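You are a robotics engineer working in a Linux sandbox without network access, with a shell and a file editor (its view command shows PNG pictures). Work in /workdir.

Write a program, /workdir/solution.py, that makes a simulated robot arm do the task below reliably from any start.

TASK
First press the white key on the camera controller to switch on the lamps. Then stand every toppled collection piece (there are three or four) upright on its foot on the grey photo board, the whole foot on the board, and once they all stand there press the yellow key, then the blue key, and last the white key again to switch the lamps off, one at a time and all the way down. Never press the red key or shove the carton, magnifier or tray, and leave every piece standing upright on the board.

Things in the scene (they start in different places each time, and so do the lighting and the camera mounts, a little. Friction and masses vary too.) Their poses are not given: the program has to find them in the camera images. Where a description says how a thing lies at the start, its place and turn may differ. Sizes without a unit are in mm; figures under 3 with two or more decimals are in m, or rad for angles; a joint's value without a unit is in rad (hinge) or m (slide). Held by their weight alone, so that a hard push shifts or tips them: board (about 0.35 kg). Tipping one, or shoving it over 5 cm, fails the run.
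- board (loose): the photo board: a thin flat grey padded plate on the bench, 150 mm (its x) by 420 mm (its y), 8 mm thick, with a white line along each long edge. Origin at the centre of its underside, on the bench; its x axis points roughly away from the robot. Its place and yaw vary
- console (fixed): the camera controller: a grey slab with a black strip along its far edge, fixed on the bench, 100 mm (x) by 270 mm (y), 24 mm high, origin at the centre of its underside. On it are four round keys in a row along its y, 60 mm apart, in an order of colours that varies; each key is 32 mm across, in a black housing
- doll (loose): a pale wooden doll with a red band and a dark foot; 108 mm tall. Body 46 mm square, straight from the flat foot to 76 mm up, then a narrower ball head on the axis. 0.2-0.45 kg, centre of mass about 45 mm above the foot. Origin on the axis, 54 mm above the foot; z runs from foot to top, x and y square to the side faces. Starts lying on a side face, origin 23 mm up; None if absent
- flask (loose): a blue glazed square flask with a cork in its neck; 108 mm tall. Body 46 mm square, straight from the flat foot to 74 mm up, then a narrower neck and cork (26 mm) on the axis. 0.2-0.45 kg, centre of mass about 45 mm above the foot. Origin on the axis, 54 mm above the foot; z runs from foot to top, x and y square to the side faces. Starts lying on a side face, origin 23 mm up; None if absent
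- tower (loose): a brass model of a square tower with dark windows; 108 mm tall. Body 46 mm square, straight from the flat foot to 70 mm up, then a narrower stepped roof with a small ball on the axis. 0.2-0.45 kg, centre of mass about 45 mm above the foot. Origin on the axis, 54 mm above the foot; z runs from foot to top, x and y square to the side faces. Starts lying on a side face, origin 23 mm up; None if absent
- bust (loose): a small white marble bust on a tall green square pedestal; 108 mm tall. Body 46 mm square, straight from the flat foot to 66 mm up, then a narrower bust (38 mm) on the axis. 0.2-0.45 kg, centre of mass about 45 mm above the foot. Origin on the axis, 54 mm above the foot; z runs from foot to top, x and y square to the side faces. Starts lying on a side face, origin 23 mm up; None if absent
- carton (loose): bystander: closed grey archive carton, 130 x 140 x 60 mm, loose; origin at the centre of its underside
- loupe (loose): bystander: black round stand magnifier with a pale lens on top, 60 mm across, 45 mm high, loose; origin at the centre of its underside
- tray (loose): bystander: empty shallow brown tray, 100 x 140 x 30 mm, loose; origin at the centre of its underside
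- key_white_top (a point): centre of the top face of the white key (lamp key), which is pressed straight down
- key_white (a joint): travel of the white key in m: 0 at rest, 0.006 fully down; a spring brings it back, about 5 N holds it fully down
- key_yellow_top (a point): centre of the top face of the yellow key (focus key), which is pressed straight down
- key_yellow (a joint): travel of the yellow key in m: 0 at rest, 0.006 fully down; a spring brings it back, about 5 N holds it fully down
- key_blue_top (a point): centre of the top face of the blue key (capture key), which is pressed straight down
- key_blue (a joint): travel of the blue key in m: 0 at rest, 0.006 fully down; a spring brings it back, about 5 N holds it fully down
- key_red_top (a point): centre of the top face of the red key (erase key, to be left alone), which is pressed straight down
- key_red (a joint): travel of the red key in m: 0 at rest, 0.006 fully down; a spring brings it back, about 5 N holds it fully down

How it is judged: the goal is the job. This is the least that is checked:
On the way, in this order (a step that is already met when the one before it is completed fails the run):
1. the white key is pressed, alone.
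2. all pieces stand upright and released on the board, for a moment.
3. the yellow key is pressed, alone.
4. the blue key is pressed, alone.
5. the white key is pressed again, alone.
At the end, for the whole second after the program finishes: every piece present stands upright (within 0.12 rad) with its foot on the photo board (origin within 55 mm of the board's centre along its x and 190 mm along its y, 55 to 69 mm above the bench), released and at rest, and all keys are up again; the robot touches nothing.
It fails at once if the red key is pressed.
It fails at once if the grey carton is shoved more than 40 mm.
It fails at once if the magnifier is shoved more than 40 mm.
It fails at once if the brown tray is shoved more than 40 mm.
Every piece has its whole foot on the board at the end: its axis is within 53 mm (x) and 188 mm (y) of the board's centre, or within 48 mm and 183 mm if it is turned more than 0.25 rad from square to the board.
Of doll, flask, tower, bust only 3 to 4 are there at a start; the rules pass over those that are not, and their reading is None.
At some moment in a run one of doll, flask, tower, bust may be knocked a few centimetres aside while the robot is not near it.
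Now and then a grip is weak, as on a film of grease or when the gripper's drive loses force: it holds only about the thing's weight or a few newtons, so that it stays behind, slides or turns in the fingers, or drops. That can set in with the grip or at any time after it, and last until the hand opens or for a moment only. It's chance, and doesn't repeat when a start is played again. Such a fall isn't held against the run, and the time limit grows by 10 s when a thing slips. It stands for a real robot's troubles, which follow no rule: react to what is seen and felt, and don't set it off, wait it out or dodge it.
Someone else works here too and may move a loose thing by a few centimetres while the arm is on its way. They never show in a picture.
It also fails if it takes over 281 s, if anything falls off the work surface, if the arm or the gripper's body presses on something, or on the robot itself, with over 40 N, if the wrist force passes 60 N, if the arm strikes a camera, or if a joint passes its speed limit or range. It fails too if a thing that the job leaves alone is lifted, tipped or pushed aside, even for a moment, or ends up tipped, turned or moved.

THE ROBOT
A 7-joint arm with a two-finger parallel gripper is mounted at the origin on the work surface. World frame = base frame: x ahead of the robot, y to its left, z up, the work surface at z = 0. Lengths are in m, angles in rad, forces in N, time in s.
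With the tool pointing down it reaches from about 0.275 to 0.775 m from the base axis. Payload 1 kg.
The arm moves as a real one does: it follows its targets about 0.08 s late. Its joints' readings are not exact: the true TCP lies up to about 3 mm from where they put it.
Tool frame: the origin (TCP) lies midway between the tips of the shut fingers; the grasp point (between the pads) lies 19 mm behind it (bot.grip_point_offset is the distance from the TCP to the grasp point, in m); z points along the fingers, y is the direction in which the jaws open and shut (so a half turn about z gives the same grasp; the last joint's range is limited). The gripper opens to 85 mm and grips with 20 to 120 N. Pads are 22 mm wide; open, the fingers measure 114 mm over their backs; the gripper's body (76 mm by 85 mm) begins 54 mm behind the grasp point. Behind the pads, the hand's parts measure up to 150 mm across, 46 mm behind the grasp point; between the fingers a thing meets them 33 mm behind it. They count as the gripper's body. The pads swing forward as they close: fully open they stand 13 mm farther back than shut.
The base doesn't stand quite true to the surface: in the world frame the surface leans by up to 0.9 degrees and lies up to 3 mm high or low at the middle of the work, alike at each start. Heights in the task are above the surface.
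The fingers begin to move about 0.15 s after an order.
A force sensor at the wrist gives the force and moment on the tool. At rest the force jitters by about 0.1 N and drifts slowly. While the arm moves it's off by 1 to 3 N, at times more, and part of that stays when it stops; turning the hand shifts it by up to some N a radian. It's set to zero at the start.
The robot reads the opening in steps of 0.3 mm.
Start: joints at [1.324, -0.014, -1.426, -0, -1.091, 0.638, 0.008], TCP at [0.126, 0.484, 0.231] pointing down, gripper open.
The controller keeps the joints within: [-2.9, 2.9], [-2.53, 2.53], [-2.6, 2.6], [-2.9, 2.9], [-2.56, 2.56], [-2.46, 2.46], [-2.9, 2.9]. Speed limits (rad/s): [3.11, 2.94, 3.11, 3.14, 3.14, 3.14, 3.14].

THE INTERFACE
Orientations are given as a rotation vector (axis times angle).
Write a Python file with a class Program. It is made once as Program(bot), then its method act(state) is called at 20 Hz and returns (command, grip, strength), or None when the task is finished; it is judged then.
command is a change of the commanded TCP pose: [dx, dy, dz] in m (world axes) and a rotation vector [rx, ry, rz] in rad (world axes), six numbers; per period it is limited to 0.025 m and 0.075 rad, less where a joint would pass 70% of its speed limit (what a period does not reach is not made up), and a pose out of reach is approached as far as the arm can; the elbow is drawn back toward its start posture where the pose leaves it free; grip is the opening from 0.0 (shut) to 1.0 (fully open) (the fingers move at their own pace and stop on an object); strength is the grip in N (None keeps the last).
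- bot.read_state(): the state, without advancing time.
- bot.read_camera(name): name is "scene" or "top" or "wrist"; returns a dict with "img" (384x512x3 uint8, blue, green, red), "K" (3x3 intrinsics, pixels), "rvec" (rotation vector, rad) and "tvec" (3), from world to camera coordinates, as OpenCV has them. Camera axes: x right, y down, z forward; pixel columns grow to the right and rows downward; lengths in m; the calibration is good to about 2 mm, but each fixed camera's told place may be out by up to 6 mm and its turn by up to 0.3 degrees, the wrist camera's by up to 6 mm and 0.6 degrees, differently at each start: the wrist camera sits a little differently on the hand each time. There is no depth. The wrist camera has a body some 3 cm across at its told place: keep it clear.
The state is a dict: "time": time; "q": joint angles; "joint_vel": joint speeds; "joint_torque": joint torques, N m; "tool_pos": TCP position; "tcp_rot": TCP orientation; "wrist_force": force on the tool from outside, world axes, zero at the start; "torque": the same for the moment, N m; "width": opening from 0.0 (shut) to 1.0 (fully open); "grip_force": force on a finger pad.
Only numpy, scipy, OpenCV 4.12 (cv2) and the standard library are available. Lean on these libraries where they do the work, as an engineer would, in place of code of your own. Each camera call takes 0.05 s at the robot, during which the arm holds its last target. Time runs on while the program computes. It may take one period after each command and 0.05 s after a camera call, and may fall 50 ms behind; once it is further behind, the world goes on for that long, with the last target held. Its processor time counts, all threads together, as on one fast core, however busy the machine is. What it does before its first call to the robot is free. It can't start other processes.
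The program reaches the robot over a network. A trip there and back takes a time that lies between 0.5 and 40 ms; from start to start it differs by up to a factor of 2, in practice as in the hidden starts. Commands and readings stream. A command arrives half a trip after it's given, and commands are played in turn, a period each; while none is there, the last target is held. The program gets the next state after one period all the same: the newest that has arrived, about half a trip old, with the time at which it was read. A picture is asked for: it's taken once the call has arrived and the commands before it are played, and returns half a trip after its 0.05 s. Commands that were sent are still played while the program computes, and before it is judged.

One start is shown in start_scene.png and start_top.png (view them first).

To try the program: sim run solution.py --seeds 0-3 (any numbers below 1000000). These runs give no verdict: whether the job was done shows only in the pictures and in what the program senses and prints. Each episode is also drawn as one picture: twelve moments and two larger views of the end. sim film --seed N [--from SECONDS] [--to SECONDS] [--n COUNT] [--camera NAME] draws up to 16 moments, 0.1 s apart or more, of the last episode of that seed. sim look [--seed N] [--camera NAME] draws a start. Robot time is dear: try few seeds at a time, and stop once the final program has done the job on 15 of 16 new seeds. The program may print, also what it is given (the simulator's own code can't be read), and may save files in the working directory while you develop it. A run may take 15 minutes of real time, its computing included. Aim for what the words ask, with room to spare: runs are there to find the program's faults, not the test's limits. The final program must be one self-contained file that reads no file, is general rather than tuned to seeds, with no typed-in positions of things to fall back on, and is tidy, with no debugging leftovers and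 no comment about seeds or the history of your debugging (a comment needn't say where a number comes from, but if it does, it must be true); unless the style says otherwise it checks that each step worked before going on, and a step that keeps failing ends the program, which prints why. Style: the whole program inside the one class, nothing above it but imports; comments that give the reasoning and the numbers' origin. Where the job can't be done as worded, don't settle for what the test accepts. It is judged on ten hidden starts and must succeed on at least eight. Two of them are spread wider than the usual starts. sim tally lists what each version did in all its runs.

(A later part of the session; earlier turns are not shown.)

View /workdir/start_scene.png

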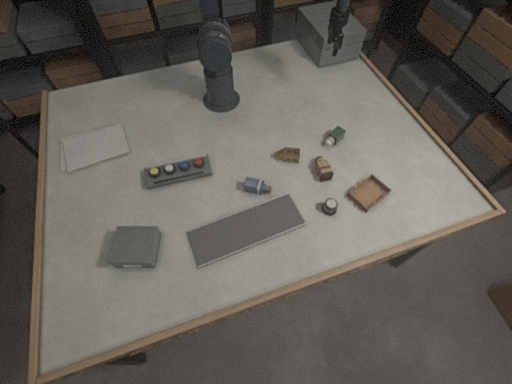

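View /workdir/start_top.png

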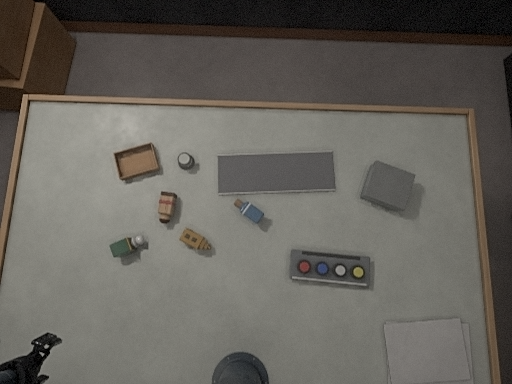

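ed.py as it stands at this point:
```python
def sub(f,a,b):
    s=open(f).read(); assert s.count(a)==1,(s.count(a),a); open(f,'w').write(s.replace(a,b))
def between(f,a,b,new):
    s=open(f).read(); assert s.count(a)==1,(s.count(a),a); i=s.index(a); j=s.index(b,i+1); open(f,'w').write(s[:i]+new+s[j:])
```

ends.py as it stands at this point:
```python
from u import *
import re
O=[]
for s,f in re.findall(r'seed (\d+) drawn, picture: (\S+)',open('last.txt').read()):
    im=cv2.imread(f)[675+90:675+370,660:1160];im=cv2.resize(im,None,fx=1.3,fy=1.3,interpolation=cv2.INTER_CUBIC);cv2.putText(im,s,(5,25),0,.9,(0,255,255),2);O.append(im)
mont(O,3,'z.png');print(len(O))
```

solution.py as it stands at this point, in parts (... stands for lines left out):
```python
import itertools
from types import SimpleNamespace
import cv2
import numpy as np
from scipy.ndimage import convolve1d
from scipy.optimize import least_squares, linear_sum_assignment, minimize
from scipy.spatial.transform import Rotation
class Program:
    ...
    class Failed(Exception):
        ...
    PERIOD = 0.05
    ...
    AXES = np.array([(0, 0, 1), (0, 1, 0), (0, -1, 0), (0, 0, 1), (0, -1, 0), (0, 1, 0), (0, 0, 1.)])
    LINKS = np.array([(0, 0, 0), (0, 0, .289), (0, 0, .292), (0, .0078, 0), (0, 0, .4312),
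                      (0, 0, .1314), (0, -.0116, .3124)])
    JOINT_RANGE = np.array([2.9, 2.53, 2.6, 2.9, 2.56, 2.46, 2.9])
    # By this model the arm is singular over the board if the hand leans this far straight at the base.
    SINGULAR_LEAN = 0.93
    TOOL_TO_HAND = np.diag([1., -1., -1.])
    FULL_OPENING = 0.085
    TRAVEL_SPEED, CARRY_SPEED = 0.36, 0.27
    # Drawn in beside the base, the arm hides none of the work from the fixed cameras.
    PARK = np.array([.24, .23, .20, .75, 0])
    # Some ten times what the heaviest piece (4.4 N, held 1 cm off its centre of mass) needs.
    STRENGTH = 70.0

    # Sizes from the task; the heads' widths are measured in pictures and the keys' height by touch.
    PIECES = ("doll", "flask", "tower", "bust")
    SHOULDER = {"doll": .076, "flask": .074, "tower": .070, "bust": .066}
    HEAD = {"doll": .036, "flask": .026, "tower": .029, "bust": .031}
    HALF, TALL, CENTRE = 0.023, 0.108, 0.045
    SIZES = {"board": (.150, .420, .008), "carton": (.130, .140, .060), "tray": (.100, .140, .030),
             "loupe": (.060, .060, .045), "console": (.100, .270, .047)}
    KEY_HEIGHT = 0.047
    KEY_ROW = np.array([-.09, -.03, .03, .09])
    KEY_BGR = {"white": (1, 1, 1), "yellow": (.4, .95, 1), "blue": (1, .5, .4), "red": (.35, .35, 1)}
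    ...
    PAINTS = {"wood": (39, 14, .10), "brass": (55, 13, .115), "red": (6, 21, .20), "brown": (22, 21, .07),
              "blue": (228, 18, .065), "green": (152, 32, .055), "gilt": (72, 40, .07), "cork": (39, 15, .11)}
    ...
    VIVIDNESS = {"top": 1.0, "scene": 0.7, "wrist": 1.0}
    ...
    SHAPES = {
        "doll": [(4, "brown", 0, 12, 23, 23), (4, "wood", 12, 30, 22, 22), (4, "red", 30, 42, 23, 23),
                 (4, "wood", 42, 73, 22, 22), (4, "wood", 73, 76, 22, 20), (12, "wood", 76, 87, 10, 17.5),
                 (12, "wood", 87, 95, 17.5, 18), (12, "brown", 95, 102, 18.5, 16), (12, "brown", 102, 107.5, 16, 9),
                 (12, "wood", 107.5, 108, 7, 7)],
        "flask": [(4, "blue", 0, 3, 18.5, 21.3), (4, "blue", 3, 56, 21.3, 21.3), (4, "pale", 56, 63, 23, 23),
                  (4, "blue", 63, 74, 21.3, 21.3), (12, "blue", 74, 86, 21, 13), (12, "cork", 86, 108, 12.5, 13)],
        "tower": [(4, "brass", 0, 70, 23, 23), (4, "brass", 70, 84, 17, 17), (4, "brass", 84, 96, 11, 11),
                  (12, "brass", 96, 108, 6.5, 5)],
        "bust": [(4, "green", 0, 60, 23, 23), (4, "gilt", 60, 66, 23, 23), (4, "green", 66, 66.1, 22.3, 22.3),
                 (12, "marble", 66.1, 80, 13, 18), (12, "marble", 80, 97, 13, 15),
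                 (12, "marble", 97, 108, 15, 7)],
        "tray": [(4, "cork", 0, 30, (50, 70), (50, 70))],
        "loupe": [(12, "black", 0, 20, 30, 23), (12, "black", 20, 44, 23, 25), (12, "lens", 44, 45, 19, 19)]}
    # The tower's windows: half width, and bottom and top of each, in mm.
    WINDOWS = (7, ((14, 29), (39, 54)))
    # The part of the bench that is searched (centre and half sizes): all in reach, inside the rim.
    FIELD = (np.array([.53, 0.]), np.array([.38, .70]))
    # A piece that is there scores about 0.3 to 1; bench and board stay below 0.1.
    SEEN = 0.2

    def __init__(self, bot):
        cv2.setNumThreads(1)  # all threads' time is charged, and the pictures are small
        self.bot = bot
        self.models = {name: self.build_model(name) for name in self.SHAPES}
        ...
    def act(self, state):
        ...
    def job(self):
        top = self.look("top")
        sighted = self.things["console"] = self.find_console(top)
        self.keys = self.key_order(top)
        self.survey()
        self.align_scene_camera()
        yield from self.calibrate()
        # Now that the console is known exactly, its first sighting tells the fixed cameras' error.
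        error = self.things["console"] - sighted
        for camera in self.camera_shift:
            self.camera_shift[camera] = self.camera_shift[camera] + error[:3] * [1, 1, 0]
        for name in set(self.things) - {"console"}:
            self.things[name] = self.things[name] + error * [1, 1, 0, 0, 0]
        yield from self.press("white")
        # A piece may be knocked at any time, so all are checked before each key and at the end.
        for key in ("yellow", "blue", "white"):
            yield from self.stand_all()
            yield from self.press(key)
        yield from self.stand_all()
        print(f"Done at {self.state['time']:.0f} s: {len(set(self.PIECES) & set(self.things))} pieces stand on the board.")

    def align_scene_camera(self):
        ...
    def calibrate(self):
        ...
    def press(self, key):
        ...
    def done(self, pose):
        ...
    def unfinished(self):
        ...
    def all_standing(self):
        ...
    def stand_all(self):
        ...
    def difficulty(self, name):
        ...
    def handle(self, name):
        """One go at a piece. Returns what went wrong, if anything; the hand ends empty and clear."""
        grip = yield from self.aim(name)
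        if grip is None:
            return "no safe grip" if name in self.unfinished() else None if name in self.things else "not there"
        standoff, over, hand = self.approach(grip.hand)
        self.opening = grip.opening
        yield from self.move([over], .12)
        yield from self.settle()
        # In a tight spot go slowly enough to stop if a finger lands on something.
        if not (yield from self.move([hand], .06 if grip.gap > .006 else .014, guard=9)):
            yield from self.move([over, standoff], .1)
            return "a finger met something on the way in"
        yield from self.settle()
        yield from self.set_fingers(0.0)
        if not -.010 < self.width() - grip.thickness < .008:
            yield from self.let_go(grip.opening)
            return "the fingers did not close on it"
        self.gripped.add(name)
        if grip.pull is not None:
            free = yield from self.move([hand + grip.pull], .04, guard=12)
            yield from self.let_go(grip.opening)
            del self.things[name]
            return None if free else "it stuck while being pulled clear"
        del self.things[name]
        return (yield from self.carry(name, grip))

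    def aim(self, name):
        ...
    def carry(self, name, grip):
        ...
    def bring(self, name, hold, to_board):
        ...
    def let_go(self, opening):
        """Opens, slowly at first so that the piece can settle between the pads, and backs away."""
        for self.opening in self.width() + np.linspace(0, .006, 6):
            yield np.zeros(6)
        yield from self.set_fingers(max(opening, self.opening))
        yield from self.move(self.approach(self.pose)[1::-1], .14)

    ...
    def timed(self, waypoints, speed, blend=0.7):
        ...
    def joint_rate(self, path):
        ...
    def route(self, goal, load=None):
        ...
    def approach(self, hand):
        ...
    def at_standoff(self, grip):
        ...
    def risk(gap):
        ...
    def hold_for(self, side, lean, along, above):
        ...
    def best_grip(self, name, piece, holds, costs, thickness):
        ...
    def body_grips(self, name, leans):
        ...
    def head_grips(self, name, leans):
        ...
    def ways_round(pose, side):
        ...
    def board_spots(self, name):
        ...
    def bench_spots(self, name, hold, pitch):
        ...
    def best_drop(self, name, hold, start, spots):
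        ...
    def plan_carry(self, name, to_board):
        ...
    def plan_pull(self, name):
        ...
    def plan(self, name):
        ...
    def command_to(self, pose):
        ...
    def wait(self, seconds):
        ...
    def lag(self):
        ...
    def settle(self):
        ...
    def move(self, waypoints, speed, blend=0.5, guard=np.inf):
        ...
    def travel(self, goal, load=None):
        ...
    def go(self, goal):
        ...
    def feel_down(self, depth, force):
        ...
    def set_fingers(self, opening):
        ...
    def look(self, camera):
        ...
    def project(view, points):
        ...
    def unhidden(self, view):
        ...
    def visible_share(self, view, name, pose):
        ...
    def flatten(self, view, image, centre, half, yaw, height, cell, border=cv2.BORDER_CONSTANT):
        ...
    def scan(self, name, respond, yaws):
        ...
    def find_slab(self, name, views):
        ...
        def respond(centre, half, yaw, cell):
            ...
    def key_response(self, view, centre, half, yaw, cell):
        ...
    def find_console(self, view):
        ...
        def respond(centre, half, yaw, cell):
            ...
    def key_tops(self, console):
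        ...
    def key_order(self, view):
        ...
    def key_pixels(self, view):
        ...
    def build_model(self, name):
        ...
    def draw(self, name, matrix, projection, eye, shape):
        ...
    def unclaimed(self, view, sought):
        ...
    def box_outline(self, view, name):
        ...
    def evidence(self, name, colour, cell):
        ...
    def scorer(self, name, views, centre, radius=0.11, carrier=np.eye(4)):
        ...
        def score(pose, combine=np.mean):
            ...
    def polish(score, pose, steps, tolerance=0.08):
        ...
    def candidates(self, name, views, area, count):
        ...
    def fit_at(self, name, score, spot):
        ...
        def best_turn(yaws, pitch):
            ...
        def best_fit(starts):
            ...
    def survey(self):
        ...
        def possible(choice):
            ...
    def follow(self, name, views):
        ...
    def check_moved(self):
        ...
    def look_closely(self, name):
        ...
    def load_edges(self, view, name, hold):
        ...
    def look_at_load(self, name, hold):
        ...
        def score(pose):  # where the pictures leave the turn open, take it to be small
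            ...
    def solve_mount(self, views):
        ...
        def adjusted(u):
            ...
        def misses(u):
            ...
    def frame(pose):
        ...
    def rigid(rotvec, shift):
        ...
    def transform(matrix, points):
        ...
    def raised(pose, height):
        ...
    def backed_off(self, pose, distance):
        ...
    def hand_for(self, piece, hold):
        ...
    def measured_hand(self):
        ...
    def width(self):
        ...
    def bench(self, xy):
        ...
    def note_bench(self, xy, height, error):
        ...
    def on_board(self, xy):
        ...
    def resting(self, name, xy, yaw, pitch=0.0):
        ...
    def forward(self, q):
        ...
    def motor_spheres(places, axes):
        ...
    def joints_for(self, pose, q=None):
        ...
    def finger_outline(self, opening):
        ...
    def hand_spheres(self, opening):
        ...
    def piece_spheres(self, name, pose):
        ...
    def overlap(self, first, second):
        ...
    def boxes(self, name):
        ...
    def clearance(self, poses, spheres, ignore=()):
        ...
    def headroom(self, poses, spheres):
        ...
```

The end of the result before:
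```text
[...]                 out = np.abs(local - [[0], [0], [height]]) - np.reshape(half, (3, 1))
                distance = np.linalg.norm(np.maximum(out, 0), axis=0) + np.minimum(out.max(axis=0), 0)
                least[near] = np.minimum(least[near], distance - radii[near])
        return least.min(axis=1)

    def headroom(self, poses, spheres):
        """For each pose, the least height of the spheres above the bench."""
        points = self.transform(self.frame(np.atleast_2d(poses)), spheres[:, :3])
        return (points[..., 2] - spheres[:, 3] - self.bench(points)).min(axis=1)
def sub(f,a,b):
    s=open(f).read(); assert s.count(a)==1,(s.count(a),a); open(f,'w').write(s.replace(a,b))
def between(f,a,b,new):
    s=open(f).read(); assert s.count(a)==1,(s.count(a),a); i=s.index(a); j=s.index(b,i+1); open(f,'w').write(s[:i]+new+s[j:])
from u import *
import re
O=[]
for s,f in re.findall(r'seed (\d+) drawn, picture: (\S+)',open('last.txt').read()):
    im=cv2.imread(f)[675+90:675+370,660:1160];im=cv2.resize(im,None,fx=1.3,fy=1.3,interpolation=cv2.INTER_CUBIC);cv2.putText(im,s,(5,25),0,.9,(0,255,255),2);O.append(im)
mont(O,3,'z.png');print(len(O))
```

```bash
cd /workdir && cat > e9.py <<'EOF'
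from ed import *
f='solution.py'
sub(f,'''        print(f"Done at {self.state['time']:.0f} s: {len(set(self.PIECES) & set(self.things))} pieces stand on the board.")
''','''        count = len(set(self.PIECES) & set(self.things))
        print(f"Done at {self.state['time']:.0f} s: {count} pieces stand on the board.")
''')
sub(f,'''        if grip is None:
            return "no safe grip" if name in self.unfinished() else None if name in self.things else "not there"
''','''        if name not in self.things:
            return "not where it was thought to be"
        if grip is None:  # the close look may also have shown that it already stands well
            return "no safe grip" if name in self.unfinished() else None
''')
sub(f,'''        for self.opening in self.width() + np.linspace(0, .006, 6):
            yield np.zeros(6)
''','''        for gap in self.width() + np.linspace(0, .006, 6):
            self.opening = min(gap, self.FULL_OPENING)
            yield np.zeros(6)
''')
sub(f,"the arm hides none of the work","the arm hides hardly any of the work")
sub(f,"# Some ten times what the heaviest piece (4.4 N, held 1 cm off its centre of mass) needs.","# Mid range: ample for the heaviest piece (4.4 N), even held 1 cm off its centre of mass.")
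sub(f,"# Sizes from the task; the heads' widths are measured in pictures and the keys' height by touch.","# Sizes from the task; the heads' widths and the keys' height are measured in pictures and by touch.")
sub(f,"# A piece that is there scores about 0.3 to 1; bench and board stay below 0.1.","# A piece that is there scores about 0.2 to 1; bench and board stay below 0.1.")
EOF
python3 e9.py; awk 'length>120{print FNR": "length}' solution.py; sim run solution.py --seeds 100-103 | tee last.txt; python3 ends.py
```

```text
seed 100: ran (102.85 s, 6.92 s of it while the program computed)
  peaks (forces smoothed over 0.04 s; joint_speed as a share of its limit): {'wrist_N': 18.09, 'joint_speed': 0.53}; upsets: ['bust knocked at 8.1 s']
  printed:
    Done at 101 s: 3 pieces stand on the board.
seed 101: ran (101.24 s, 6.63 s of it while the program computed)
  peaks (forces smoothed over 0.04 s; joint_speed as a share of its limit): {'wrist_N': 15.73, 'joint_speed': 0.52}; upsets: ['doll knocked at 30.4 s']
  printed:
    Done at 99 s: 3 pieces stand on the board.
seed 102: ran (126.38 s, 9.93 s of it while the program computed)
  peaks (forces smoothed over 0.04 s; joint_speed as a share of its limit): {'wrist_N': 18.06, 'joint_speed': 0.52}; upsets: ['tower knocked at 10.8 s', 'doll was moved 26 mm at 41.5 s']
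  printed:
    Done at 124 s: 4 pieces stand on the board.
seed 103: ran (125.47 s, 9.41 s of it while the program computed)
  peaks (forces smoothed over 0.04 s; joint_speed as a share of its limit): {'wrist_N': 15.87, 'joint_speed': 0.55}; upsets: ['doll was moved 18 mm at 18.8 s', 'tower knocked at 30.1 s']
  printed:
    Done at 123 s: 4 pieces stand on the board.
seed 100 drawn, picture: /workdir/pics/film_40_100.png
seed 101 drawn, picture: /workdir/pics/film_40_101.png
seed 102 drawn, picture: /workdir/pics/film_40_102.png
seed 103 drawn, picture: /workdir/pics/film_40_103.png
4 run
4
```

View /workdir/z.png

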